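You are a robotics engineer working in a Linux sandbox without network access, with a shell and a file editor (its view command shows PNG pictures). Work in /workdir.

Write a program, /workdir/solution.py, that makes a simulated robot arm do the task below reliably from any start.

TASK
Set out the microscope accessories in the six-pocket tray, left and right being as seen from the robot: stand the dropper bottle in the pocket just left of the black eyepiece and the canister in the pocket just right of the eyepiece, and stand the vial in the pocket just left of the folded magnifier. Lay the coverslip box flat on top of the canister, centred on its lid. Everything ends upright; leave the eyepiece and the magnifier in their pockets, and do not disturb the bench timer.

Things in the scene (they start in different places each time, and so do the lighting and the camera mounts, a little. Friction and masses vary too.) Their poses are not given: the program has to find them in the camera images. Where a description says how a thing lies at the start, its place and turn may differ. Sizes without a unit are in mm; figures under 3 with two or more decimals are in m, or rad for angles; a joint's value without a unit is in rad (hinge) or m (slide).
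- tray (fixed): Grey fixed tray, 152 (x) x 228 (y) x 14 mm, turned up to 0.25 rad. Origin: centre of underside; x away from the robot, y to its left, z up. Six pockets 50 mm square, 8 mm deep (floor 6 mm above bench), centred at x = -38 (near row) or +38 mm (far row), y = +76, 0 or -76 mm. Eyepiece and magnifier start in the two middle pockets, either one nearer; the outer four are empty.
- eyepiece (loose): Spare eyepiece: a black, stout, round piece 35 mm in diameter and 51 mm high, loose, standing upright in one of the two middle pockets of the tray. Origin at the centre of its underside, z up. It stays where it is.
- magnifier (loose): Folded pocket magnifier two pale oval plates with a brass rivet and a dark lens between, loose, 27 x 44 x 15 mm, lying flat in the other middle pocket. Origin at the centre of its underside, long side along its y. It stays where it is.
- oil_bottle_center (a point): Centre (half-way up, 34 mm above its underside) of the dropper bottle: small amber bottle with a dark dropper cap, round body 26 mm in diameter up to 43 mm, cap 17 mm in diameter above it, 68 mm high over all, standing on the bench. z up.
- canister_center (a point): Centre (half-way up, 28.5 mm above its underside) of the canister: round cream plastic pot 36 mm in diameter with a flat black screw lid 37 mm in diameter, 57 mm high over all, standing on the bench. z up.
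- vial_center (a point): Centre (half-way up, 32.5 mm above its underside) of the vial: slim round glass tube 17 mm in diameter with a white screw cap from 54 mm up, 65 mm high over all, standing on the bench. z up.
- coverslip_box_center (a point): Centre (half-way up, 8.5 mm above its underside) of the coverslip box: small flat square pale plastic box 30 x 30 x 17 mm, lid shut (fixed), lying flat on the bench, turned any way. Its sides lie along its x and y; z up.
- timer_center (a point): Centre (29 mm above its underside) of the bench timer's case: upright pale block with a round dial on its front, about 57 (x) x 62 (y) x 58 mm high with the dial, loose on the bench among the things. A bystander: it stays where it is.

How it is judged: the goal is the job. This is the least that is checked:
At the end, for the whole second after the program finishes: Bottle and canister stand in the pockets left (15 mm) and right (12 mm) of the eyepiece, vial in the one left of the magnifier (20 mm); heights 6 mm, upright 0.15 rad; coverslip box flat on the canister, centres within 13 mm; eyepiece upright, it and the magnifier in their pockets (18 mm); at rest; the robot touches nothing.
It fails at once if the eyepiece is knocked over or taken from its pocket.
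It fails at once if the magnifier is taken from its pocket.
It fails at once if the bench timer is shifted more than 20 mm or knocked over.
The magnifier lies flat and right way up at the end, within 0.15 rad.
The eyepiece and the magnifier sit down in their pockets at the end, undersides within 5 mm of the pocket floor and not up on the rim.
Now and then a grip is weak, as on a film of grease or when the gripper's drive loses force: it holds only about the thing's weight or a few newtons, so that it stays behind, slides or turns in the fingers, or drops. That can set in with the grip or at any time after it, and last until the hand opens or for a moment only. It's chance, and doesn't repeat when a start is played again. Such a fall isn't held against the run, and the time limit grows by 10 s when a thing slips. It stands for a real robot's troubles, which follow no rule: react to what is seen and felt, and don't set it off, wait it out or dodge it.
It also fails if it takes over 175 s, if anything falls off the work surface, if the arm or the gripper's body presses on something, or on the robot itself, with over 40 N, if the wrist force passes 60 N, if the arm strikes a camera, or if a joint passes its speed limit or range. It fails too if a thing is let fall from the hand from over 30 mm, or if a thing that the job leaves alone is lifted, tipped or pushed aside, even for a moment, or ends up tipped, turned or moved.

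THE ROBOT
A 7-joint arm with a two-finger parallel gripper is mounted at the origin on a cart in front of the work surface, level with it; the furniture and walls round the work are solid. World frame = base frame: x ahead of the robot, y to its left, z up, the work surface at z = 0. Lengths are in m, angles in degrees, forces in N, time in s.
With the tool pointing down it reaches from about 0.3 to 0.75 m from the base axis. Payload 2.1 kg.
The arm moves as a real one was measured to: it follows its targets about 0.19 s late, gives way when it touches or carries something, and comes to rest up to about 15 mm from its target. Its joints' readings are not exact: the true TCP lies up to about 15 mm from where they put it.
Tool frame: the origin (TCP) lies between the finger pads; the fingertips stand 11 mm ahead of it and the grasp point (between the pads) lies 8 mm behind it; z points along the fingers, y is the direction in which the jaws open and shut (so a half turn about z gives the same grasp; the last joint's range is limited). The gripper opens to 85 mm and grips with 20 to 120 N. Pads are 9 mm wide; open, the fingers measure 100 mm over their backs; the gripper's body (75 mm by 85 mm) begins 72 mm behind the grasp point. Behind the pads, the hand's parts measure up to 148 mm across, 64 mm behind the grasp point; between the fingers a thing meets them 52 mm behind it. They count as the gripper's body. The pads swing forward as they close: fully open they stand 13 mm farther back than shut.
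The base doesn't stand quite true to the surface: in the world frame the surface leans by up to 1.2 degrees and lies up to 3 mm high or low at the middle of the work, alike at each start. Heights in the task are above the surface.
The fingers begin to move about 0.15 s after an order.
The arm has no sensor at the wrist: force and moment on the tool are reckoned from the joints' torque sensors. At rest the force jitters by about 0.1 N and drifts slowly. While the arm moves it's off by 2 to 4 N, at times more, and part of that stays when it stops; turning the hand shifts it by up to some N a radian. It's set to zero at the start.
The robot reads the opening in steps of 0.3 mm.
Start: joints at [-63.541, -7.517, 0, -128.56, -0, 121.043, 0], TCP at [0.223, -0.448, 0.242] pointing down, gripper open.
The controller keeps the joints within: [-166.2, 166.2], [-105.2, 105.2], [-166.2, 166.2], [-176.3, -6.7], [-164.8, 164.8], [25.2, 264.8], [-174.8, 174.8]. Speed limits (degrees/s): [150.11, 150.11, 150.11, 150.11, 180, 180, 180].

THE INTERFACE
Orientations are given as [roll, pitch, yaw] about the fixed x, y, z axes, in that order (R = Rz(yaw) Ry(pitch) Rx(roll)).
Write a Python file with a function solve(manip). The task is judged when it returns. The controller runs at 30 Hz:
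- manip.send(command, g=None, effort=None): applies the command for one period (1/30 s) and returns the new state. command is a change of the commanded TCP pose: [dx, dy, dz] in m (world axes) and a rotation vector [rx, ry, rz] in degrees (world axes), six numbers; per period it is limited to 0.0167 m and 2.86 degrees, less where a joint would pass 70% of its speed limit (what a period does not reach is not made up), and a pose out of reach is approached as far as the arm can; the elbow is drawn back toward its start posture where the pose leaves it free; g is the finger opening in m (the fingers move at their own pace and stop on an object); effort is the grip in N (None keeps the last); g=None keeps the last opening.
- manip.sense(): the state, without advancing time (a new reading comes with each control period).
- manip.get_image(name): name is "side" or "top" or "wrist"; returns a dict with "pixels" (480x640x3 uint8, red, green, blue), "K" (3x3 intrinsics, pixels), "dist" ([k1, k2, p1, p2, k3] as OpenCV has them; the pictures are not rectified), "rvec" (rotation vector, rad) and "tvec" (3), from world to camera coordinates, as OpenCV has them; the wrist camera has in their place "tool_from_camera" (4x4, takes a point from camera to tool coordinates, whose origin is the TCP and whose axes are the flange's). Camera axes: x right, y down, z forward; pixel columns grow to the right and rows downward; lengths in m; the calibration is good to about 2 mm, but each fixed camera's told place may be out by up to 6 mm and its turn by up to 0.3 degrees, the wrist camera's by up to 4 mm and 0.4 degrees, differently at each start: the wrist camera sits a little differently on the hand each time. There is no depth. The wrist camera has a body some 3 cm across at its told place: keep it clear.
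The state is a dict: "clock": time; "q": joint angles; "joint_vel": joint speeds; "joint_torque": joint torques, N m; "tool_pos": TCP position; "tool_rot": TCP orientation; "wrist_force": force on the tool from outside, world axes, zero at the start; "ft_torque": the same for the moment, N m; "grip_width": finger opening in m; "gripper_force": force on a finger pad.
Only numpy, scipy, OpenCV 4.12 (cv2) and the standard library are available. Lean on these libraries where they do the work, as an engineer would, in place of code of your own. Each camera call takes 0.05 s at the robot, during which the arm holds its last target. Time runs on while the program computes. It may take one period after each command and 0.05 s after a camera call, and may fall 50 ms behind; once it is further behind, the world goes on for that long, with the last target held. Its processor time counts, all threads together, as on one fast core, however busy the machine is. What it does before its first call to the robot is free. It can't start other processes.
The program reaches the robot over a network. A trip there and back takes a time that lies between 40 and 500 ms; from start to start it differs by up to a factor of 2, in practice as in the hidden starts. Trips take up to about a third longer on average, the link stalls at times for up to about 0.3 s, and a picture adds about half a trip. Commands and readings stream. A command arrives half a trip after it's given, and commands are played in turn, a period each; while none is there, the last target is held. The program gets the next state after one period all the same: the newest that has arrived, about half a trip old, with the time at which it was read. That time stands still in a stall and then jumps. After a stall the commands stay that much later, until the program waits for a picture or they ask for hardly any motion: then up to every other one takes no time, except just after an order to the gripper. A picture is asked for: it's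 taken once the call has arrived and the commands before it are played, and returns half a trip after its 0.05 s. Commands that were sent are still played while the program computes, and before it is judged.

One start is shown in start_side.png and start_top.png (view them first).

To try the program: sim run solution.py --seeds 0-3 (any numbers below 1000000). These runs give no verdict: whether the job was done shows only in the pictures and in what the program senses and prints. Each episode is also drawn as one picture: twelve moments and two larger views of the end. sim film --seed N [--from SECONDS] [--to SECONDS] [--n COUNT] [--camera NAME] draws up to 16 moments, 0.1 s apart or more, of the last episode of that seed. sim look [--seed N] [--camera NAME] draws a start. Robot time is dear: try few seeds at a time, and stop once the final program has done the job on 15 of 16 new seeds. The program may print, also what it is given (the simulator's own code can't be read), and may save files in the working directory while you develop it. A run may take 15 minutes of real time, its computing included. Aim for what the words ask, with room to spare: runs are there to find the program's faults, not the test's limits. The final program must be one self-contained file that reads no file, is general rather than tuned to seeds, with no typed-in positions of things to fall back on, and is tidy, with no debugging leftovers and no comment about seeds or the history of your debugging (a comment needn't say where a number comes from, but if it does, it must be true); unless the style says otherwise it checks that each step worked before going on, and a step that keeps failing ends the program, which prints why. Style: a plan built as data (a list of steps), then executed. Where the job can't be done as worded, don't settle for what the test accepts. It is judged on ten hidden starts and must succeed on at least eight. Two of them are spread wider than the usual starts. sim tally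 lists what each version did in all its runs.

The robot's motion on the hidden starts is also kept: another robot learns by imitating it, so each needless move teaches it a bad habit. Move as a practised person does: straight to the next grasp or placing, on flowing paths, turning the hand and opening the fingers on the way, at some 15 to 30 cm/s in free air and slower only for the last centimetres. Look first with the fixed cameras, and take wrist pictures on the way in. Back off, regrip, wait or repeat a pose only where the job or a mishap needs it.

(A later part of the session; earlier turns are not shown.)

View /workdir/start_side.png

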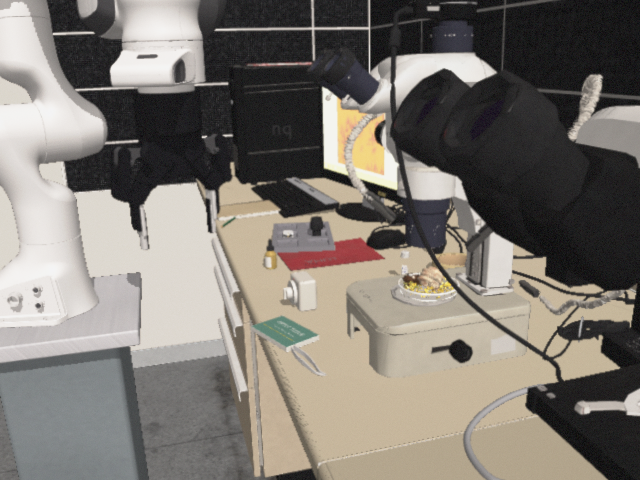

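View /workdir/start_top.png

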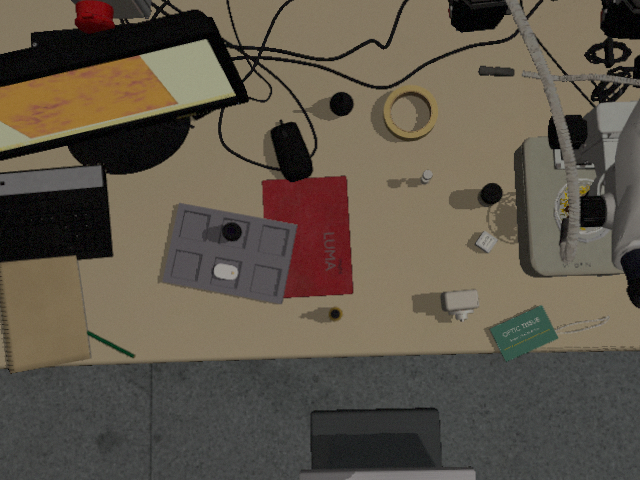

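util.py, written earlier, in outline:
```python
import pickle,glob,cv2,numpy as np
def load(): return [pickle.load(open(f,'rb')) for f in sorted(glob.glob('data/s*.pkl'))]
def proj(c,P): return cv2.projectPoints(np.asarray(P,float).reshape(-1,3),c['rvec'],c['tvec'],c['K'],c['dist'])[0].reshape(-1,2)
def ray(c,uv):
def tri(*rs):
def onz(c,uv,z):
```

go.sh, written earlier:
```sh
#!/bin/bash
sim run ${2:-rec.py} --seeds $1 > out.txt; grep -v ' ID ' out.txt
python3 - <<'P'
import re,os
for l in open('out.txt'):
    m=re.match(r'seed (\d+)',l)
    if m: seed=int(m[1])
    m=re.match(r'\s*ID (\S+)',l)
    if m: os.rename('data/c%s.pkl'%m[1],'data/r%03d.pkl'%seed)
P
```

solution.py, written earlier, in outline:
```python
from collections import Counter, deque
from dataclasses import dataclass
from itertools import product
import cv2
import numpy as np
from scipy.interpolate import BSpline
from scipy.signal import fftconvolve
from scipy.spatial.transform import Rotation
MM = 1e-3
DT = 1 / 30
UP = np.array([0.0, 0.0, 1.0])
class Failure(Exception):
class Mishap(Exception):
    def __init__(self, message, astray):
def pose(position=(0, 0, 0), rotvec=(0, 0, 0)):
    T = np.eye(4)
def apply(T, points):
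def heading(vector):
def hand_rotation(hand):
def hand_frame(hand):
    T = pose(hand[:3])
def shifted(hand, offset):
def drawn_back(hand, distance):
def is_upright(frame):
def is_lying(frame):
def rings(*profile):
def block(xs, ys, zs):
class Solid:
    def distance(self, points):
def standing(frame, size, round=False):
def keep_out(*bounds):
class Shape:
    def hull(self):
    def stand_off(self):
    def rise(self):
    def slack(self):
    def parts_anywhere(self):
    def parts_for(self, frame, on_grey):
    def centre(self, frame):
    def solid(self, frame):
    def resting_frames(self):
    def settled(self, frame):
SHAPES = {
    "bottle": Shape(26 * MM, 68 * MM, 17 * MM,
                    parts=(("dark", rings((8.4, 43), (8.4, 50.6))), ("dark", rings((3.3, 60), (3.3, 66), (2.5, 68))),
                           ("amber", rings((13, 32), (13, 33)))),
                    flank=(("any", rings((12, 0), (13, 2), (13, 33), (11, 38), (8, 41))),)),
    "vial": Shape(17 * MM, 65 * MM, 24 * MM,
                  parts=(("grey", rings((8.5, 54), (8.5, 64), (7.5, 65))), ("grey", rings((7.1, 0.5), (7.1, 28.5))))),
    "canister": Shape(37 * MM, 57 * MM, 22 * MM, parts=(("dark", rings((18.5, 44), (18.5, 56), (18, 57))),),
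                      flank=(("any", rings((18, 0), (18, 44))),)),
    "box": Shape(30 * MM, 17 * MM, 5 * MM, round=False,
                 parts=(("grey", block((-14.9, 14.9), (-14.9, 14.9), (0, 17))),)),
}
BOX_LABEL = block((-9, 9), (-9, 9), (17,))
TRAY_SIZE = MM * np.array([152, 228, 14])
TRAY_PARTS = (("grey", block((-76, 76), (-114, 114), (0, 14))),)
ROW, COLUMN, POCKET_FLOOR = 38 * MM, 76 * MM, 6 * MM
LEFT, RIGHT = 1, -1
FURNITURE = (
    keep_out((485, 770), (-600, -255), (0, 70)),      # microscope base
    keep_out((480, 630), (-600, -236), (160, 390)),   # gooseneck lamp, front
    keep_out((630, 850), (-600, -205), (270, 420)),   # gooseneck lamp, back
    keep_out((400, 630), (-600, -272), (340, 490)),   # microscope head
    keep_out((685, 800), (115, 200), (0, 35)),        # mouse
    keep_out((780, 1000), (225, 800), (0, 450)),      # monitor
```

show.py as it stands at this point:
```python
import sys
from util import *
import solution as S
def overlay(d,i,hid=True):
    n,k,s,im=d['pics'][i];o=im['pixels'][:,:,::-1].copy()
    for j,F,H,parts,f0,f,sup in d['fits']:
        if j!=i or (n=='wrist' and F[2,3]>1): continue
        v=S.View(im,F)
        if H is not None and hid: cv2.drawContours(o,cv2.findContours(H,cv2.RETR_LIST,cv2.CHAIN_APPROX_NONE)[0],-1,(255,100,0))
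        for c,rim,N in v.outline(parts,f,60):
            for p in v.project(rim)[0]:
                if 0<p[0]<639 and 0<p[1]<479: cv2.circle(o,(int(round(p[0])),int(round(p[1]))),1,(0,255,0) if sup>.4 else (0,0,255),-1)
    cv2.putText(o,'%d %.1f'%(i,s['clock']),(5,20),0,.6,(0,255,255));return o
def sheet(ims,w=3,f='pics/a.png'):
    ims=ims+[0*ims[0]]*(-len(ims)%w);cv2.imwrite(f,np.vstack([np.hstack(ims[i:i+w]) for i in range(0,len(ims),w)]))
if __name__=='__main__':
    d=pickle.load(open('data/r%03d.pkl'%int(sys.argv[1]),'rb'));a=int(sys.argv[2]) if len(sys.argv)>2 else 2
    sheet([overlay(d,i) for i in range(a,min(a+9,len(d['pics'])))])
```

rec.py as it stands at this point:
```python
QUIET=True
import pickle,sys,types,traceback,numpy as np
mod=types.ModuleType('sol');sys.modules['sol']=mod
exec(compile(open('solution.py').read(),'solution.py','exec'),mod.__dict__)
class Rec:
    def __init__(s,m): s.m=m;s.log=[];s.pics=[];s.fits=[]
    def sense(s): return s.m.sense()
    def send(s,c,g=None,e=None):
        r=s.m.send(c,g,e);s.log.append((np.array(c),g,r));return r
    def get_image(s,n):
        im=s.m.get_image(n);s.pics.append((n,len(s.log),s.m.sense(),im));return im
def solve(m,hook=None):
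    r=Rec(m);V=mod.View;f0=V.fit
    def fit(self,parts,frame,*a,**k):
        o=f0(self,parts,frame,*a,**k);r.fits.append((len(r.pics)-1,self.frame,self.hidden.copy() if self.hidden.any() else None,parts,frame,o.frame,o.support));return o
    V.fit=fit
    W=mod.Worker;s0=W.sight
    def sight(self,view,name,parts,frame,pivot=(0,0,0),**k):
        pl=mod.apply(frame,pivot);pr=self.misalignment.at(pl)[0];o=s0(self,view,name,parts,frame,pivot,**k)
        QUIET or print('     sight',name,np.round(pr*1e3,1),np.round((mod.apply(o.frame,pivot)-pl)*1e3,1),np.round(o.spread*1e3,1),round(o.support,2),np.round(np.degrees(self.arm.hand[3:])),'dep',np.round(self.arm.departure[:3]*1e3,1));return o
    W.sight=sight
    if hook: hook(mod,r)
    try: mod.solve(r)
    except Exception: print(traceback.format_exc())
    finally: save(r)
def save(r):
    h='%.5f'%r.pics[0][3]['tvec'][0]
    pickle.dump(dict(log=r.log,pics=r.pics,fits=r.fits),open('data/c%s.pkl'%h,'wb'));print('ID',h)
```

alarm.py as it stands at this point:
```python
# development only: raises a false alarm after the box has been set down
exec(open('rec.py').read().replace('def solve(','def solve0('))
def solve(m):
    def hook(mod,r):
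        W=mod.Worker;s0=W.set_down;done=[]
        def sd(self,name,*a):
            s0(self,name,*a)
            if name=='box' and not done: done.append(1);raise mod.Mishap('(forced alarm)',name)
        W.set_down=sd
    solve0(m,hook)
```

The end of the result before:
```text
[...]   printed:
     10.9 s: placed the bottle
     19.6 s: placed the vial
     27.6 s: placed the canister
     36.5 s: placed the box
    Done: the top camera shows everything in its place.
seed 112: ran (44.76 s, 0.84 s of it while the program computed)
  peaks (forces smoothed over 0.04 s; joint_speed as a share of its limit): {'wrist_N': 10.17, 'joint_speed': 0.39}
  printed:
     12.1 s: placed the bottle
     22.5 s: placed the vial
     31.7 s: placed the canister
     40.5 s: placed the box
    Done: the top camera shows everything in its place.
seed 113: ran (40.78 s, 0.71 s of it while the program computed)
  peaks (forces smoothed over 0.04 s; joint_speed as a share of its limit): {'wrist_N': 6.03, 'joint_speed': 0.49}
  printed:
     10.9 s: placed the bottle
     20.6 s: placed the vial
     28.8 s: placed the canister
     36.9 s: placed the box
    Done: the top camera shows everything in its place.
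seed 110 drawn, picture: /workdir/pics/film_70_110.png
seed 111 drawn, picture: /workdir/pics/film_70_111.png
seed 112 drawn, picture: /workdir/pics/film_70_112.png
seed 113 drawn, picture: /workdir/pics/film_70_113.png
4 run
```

```bash
cd /workdir && cat > ends.py <<'E'
import cv2,numpy as np,glob,os,sys
ims=[]
for s in sys.argv[1:]:
    f=max(glob.glob('pics/film_*_%s.png'%s),key=os.path.getmtime);e=cv2.imread(f)[675:,600:]
    a=cv2.imread(os.popen('sim look --seed %s --camera top'%s).read().split()[-1]);a=cv2.convertScaleAbs(cv2.resize(a,(600,450)),alpha=1.6)
    r=np.hstack([cv2.resize(x[90:340,60:500],None,fx=k,fy=k,interpolation=cv2.INTER_CUBIC) for x,k in ((a,1.8),(e,1.8))]);cv2.putText(r,s,(5,22),0,.8,(0,0,255),2);ims.append(r)
cv2.imwrite('pics/a.png',np.vstack(ims))
E
python3 ends.py 110 111 112 113
```

View /workdir/pics/a.png

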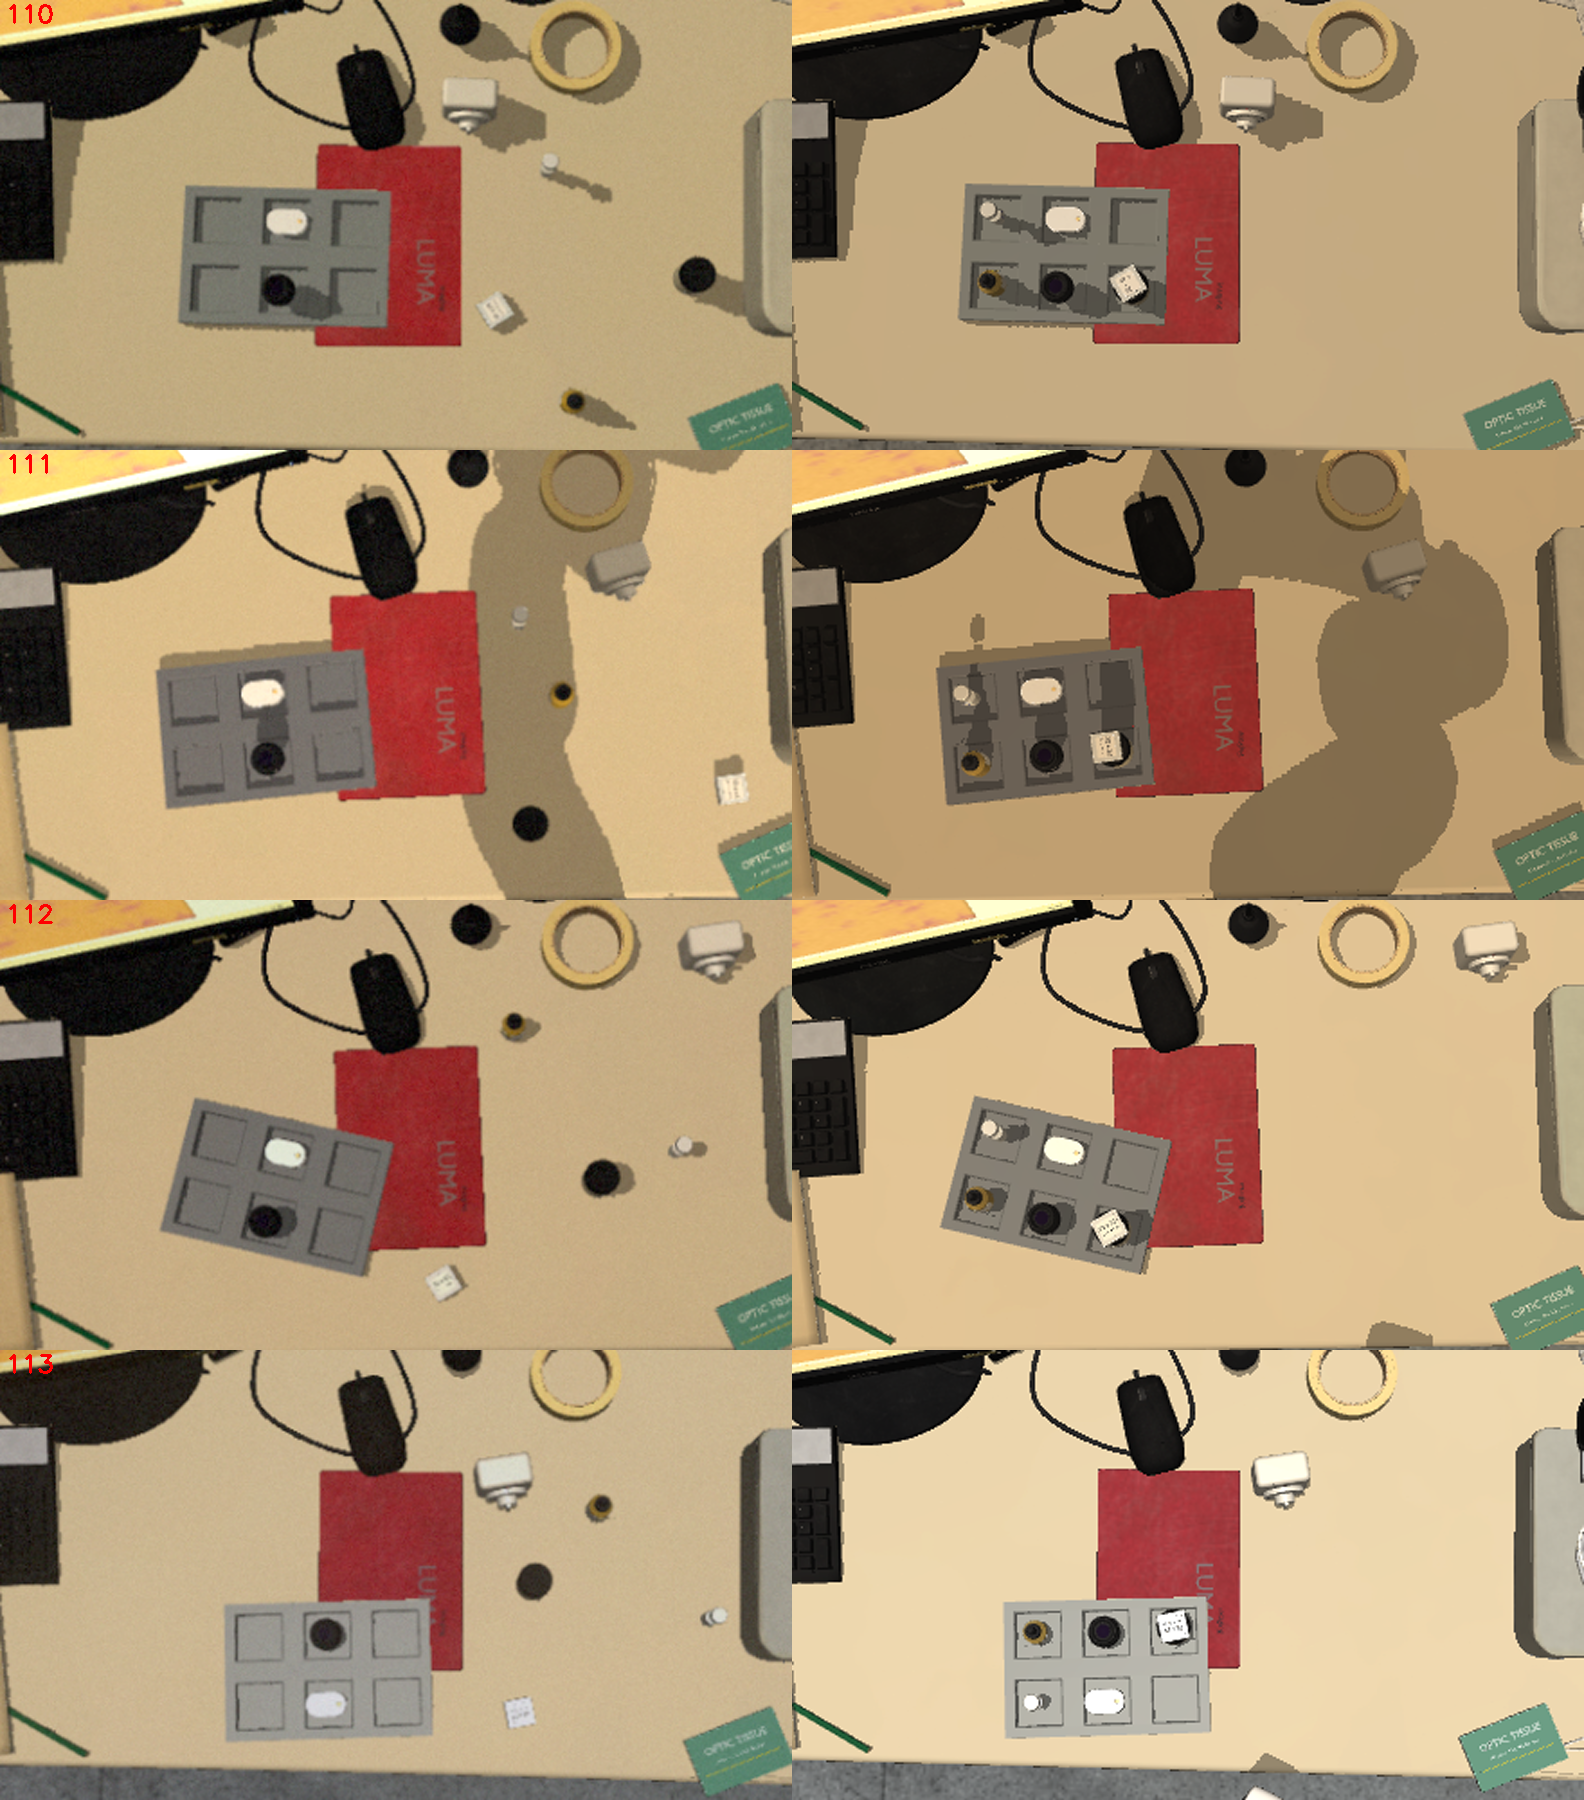

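```bash
cd /workdir && cat > stack.py <<'E'
# development only: extra wrist pictures around the box's touchdown
exec(open('rec.py').read().replace('def solve(','def solve0('))
def solve(m):
    def hook(mod,r):
        W=mod.Worker;s0=W.set_down
        def sd(self,name,hand,doubt):
            top=self.arm.hand.copy();s0(self,name,hand,doubt)
            if name=='box':
                print('aim',hand,'hover',top);self.arm.hold(.4);self.wrist_view()
                self.arm.follow(mod.curve([self.arm.hand,mod.drawn_back(self.arm.hand,.06)]),.13);self.wrist_view();r.fits.append((-1,self.mount,None,None,None,None,0))
        W.set_down=sd
    solve0(m,hook)
E
./go.sh 111 stack.py; python3 - <<'E'
from util import *
import solution as S
from show import overlay,sheet
d=pickle.load(open('data/r111.pkl','rb'));mount=[f for f in d['fits'] if f[0]==-1][0][1]
H=lambda s:S.pose(s['tool_pos'],S.Rotation.from_euler('xyz',s['tool_rot'],degrees=True).as_rotvec())
for i in (8,9,10,11):
    s=d['pics'][i][2];print(i,np.round(np.array(s['tool_pos'])*1e3,1),np.round(s['tool_rot'],1))
    for f in d['fits']:
        if f[0]==i: print('   fit',np.round(f[4][:3,3]*1e3,1),np.round(f[5][:3,3]*1e3,1),round(f[6],2))
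fb,fc=[f for f in d['fits'] if f[0]==9][0],[f for f in d['fits'] if f[0]==9][-1]
for i in (10,11):
    v=S.View(d['pics'][i][3],H(d['pics'][i][2])@mount)
    for p in S.hand_blocks(.052): v.hide(S.apply(H(d['pics'][i][2]),p))
    g=fb[5].copy();g[:3,3]=fc[5][:3,3]+[0,0,.057]
    b=v.fit(S.SHAPES['box'].parts_anywhere,g,[8e-3,8e-3,3e-3,.01,.01,.05],radius=24);v.hide(S.apply(b.frame,S.SHAPES['box'].hull))
    c=v.fit(S.SHAPES['canister'].parts,fc[5],[8e-3,8e-3,3e-3,.01,.01,.05],radius=24,count=120)
    print(i,'box',np.round(b.frame[:3,3]*1e3,1),round(b.support,2),'lid',np.round(c.frame[:3,3]*1e3,1),round(c.support,2))
sheet([overlay(d,i) for i in (8,9,10,11)],2)
E
```

View /workdir/pics/a.png

```text
seed 111: ran (42.91 s, 0.69 s of it while the program computed)
  peaks (forces smoothed over 0.04 s; joint_speed as a share of its limit): {'wrist_N': 4.88, 'joint_speed': 0.31}
  printed:
     10.8 s: placed the bottle
     19.5 s: placed the vial
     27.5 s: placed the canister
    aim [ 0.52487224  0.21075176  0.08563622 -1.45750986 -0.36651914] hover [ 0.52244001  0.21031009  0.14677751 -1.45750986 -0.36651914]
     38.8 s: placed the box
    Done: the top camera shows everything in its place.
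seed 111 drawn, picture: /workdir/pics/film_71_111.png
1 run
8 [ 469.5 -202.3   58.5] [179.7 -21.  -84.5]
   fit [ 472.2 -222.7   -2.6] [ 473.7 -220.4   -3.3] 0.98
9 [522.3 208.9 146.5] [179.9 -21.2 -83.7]
   fit [522.5 207.1 126.8] [522.  204.7 127.4] 0.85
   fit [523.1 203.8   7.6] [526.6 205.7   9. ] 0.98
10 [524.9 210.2  81. ] [179.9 -21.2 -83.4]
11 [523.9 232.4 134.3] [-179.8  -20.9  -83.6]
10 box [525.7 208.   63.2] 0.83 lid [525.4 207.4   8.8] 0.94
11 box [527.2 207.5  63.8] 0.93 lid [526.9 206.6  10.1] 0.88
```

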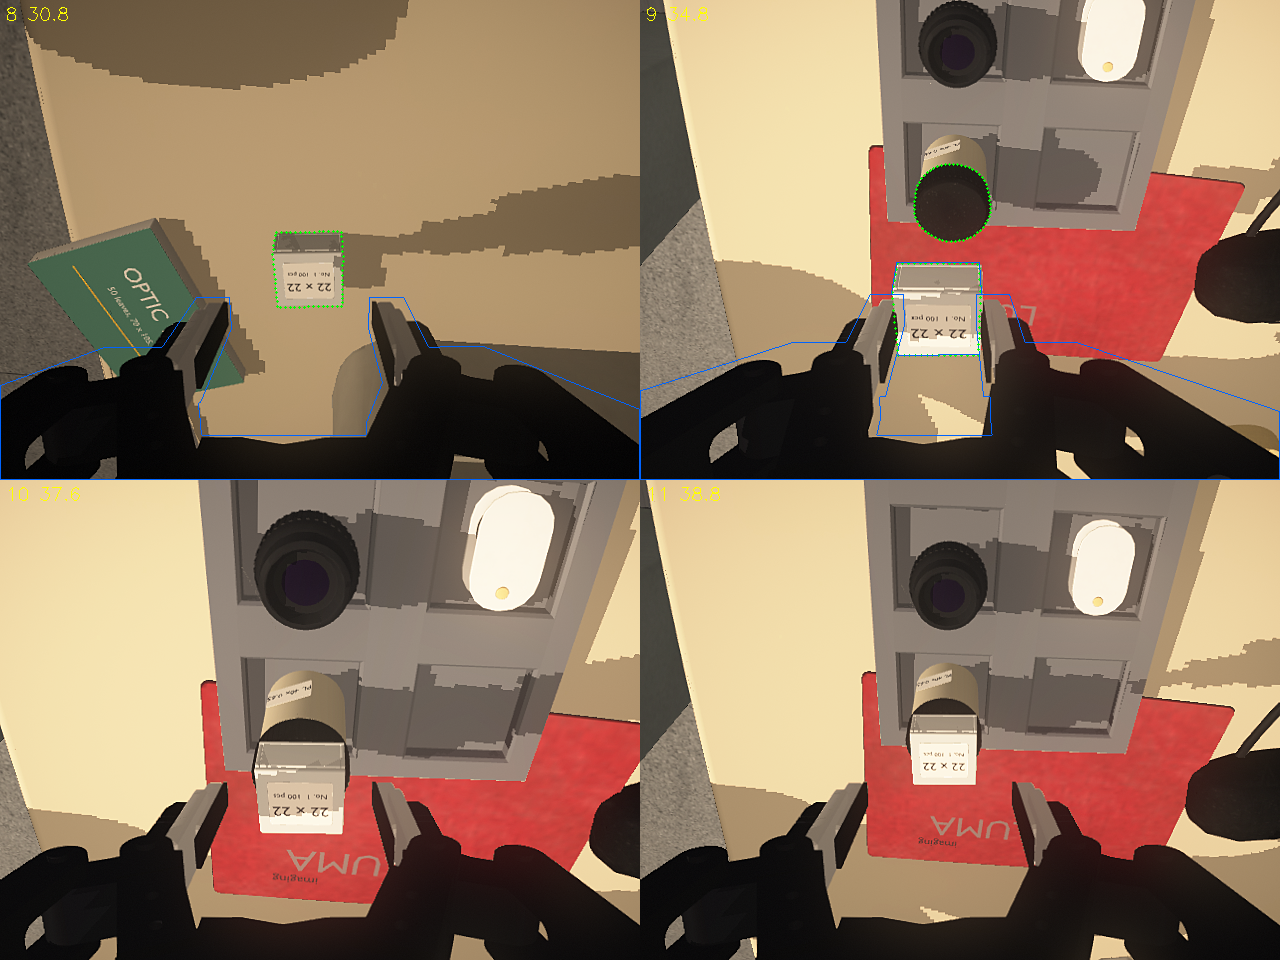

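```bash
cd /workdir && sim run solution.py --seeds 114-117 | grep -v drawn; python3 ends.py 114 115 116 117
```

View /workdir/pics/a.png

```text
seed 114: ran (39.31 s, 0.72 s of it while the program computed)
  peaks (forces smoothed over 0.04 s; joint_speed as a share of its limit): {'wrist_N': 5.42, 'joint_speed': 0.37}
  printed:
     10.2 s: placed the bottle
     18.7 s: placed the vial
     27.1 s: placed the canister
     35.4 s: placed the box
    Done: the top camera shows everything in its place.
seed 115: ran (37.94 s, 0.62 s of it while the program computed)
  peaks (forces smoothed over 0.04 s; joint_speed as a share of its limit): {'wrist_N': 7.26, 'joint_speed': 0.31}
  printed:
     10.1 s: placed the bottle
     18.1 s: placed the vial
     25.9 s: placed the canister
     34.1 s: placed the box
    Done: the top camera shows everything in its place.
seed 116: ran (45.88 s, 0.9 s of it while the program computed)
  peaks (forces smoothed over 0.04 s; joint_speed as a share of its limit): {'wrist_N': 6.38, 'joint_speed': 0.31}
  printed:
     12.5 s: placed the bottle
     22.3 s: placed the vial
     32.2 s: placed the canister
     41.2 s: placed the box
    Done: the top camera shows everything in its place.
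seed 117: ran (41.17 s, 0.89 s of it while the program computed)
  peaks (forces smoothed over 0.04 s; joint_speed as a share of its limit): {'wrist_N': 5.67, 'joint_speed': 0.31}
  printed:
     10.1 s: placed the bottle
     19.6 s: placed the vial
     28.5 s: placed the canister
     36.9 s: placed the box
    Done: the top camera shows everything in its place.
4 run
```

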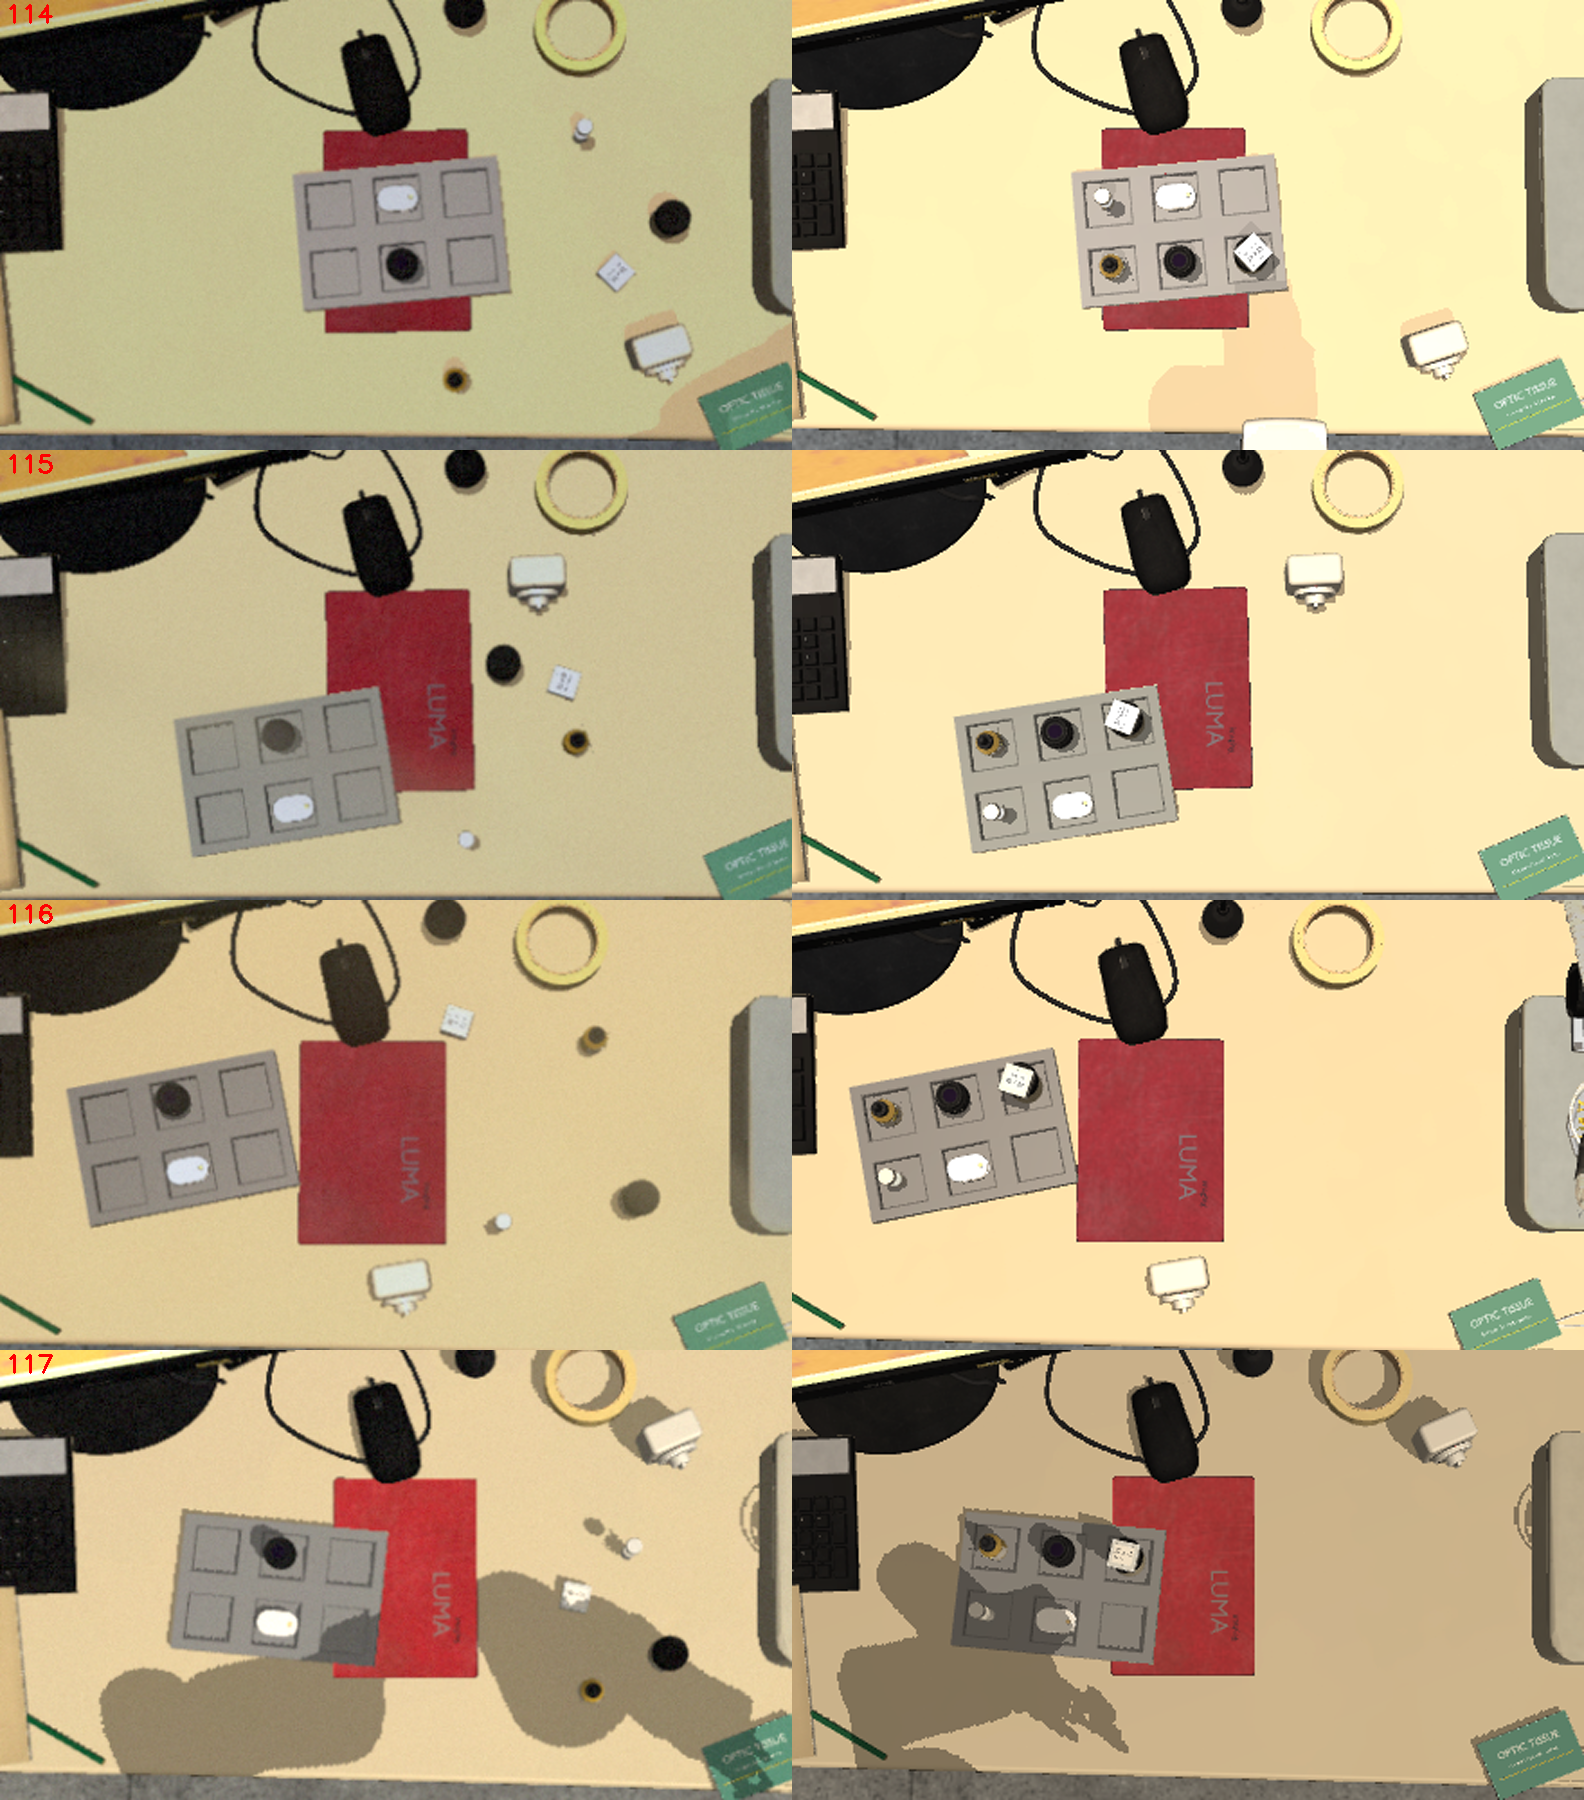

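```bash
cd /workdir && sim look --seed 115 --camera top | sed 's/picture: //' | xargs -I{} mv {} looks/115.png; sim look --seed 116 --camera top | sed 's/picture: //' | xargs -I{} mv {} looks/116.png; sed -n '1,7p' marg.py > m2.py; cat >> m2.py <<'E'
o=[]
for cur,c in items:
    v=S.View(c)
    try: sc=S.Scene(v)
    except S.Failure as e: print(cur,e);continue
    a=[S.sample(v.value,v.project(S.apply(sc.tray,S.rings((7,14))+[s*S.ROW,0,0]))[0][:,None]).mean() for s in (-1,1)];o.append((round(float(min(a)/max(a)),2),cur))
print(len(o),sorted(o)[-6:])
E
python3 m2.py; sim run solution.py --seeds 118-121 | grep -v drawn; python3 ends.py 118 119 120 121
```

View /workdir/pics/a.png

```text
98 [(0.26, '245'), (0.26, 's015'), (0.27, '261'), (0.32, '222'), (0.32, '274'), (0.36, '115')]
seed 118: ran (40.4 s, 1.24 s of it while the program computed)
  peaks (forces smoothed over 0.04 s; joint_speed as a share of its limit): {'wrist_N': 6.43, 'joint_speed': 0.44}
  printed:
     11.3 s: placed the bottle
     20.3 s: placed the vial
     28.2 s: placed the canister
     36.4 s: placed the box
    Done: the top camera shows everything in its place.
seed 119: ran (43.47 s, 0.74 s of it while the program computed)
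  peaks (forces smoothed over 0.04 s; joint_speed as a share of its limit): {'wrist_N': 6.51, 'joint_speed': 0.41}
  printed:
     10.8 s: placed the bottle
     20.2 s: placed the vial
     29.0 s: placed the canister
     36.4 s: the box has shifted in the fingers
     39.6 s: placed the box
    Done: the top camera shows everything in its place.
seed 120: ran (43.08 s, 0.88 s of it while the program computed)
  peaks (forces smoothed over 0.04 s; joint_speed as a share of its limit): {'wrist_N': 7.49, 'joint_speed': 0.47}
  printed:
     10.8 s: placed the bottle
     20.3 s: placed the vial
     30.4 s: placed the canister
     39.2 s: placed the box
    Done: the top camera shows everything in its place.
seed 121: ran (44.18 s, 0.91 s of it while the program computed)
  peaks (forces smoothed over 0.04 s; joint_speed as a share of its limit): {'wrist_N': 6.92, 'joint_speed': 0.32}
  printed:
     10.7 s: placed the bottle
     21.4 s: placed the vial
     30.5 s: placed the canister
     39.8 s: placed the box
    Done: the top camera shows everything in its place.
4 run
```

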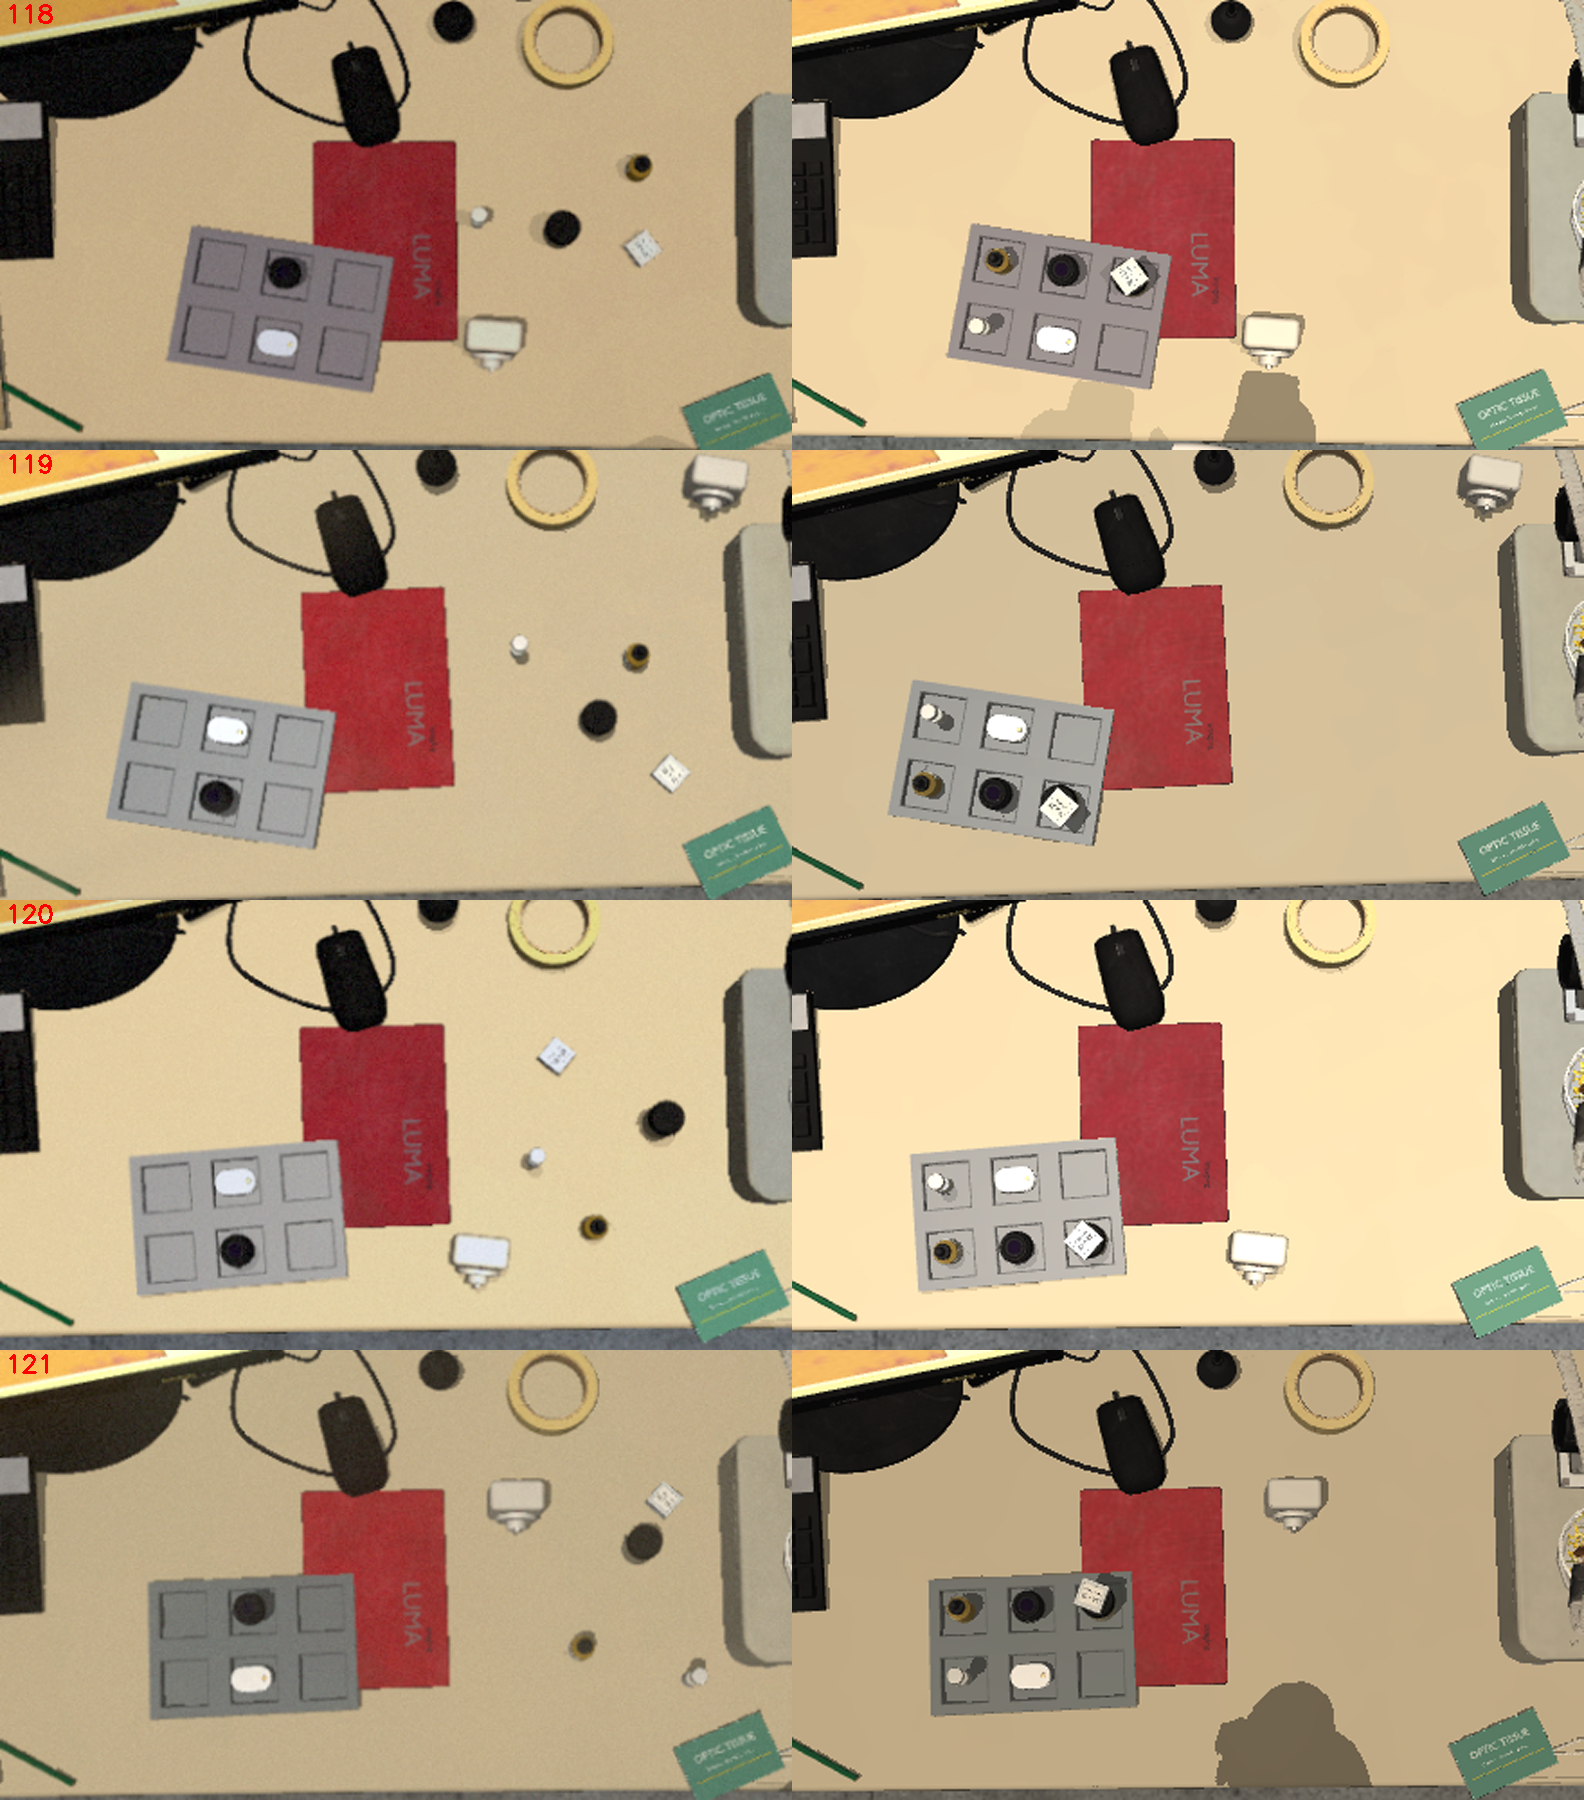

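```bash
cd /workdir && sim run solution.py --seeds 122-125 | grep -v drawn; python3 ends.py 122 123 124 125; cmp solution.py v4.py && sim tally
```

View /workdir/pics/a.png

```text
seed 122: ran (39.41 s, 1.02 s of it while the program computed)
  peaks (forces smoothed over 0.04 s; joint_speed as a share of its limit): {'wrist_N': 6.26, 'joint_speed': 0.38}
  printed:
     10.1 s: placed the bottle
     18.5 s: placed the vial
     26.4 s: placed the canister
     35.6 s: placed the box
    Done: the top camera shows everything in its place.
seed 123: ran (40.95 s, 1.15 s of it while the program computed)
  peaks (forces smoothed over 0.04 s; joint_speed as a share of its limit): {'wrist_N': 6.61, 'joint_speed': 0.32}
  printed:
     10.9 s: placed the bottle
     19.9 s: placed the vial
     28.1 s: placed the canister
     36.7 s: placed the box
    Done: the top camera shows everything in its place.
seed 124: ran (42.48 s, 1.15 s of it while the program computed)
  peaks (forces smoothed over 0.04 s; joint_speed as a share of its limit): {'wrist_N': 8.92, 'joint_speed': 0.32}
  printed:
     11.9 s: placed the bottle
     21.1 s: placed the vial
     30.4 s: placed the canister
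     38.4 s: placed the box
    Done: the top camera shows everything in its place.
seed 125: ran (40.33 s, 0.97 s of it while the program computed)
  peaks (forces smoothed over 0.04 s; joint_speed as a share of its limit): {'wrist_N': 5.88, 'joint_speed': 0.32}
  printed:
     10.7 s: placed the bottle
     20.0 s: placed the vial
     28.2 s: placed the canister
     36.3 s: placed the box
    Done: the top camera shows everything in its place.
4 run
versions 1-4: 27 runs
version 5, rec.py: 1 runs, on seeds 6; peak wrist force 8 N, highest fall 16 mm, largest shift of a thing to be left alone 0 mm
version 6, bias.py: 2 runs, on seeds 6-7; peak wrist force 7 N, highest fall 0 mm, largest shift of a thing to be left alone 0 mm
version 7, drop.py: 2 runs, on seeds 8-9; peak wrist force 52 N, highest fall 97 mm, largest shift of a thing to be left alone 0 mm
version 8, drop.py: 2 runs, on seeds 9-10; peak wrist force 15 N, highest fall 63 mm, largest shift of a thing to be left alone 0 mm
version 9, rec.py: 9 runs, on seeds 0,11-15,100,102; peak wrist force 9 N, highest fall 0 mm, largest shift of a thing to be left alone 0 mm
version 10, alarm.py: 1 runs, on seeds 13; peak wrist force 7 N, highest fall 0 mm, largest shift of a thing to be left alone 0 mm
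version 11, cap2.py: 13 runs, on seeds 201,209,227,229,232,236,238,242,246,257,266,275,279; peak wrist force 0 N, highest fall 0 mm, largest shift of a thing to be left alone 0 mm
version 12, solution.py: 4 runs, on seeds 100-103; peak wrist force 51 N, highest fall 2 mm, largest shift of a thing to be left alone 2 mm
version 13, sink.py: 1 runs, on seeds 100; peak wrist force 8 N, highest fall 0 mm, largest shift of a thing to be left alone 0 mm
version 14, drop2.py: 4 runs, on seeds 102-103; peak wrist force 9 N, highest fall 79 mm, largest shift of a thing to be left alone 0 mm
version 15, solution.py as it stands: 16 runs, on seeds 110-125; peak wrist force 10 N, highest fall 0 mm, largest shift of a thing to be left alone 0 mm
version 16, stack.py: 1 runs, on seeds 111; peak wrist force 5 N, highest fall 0 mm, largest shift of a thing to be left alone 0 mm
```

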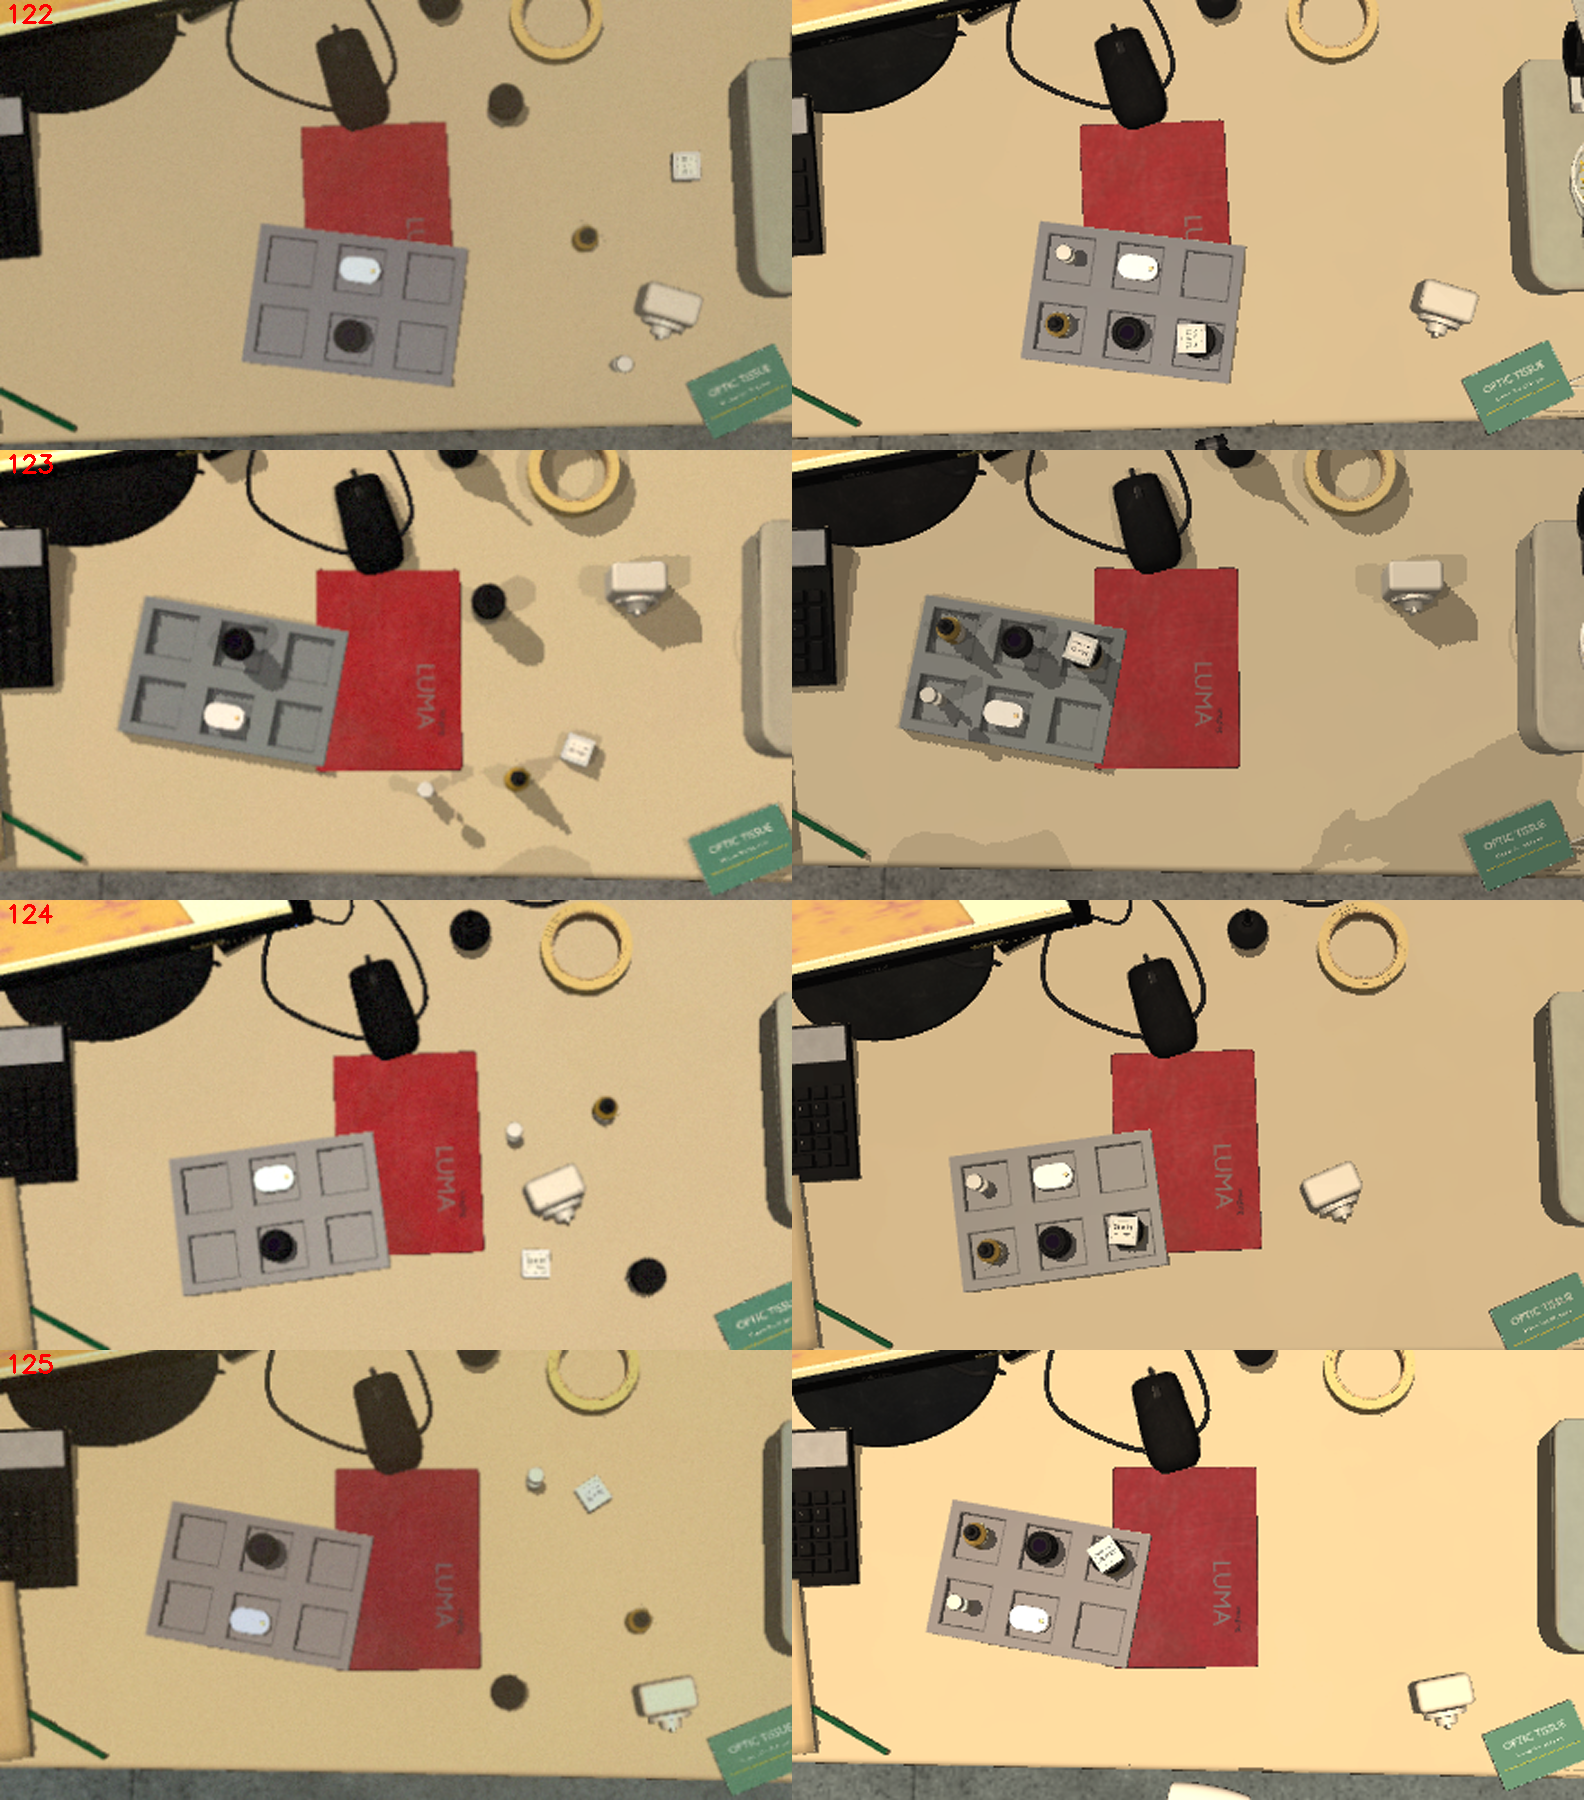

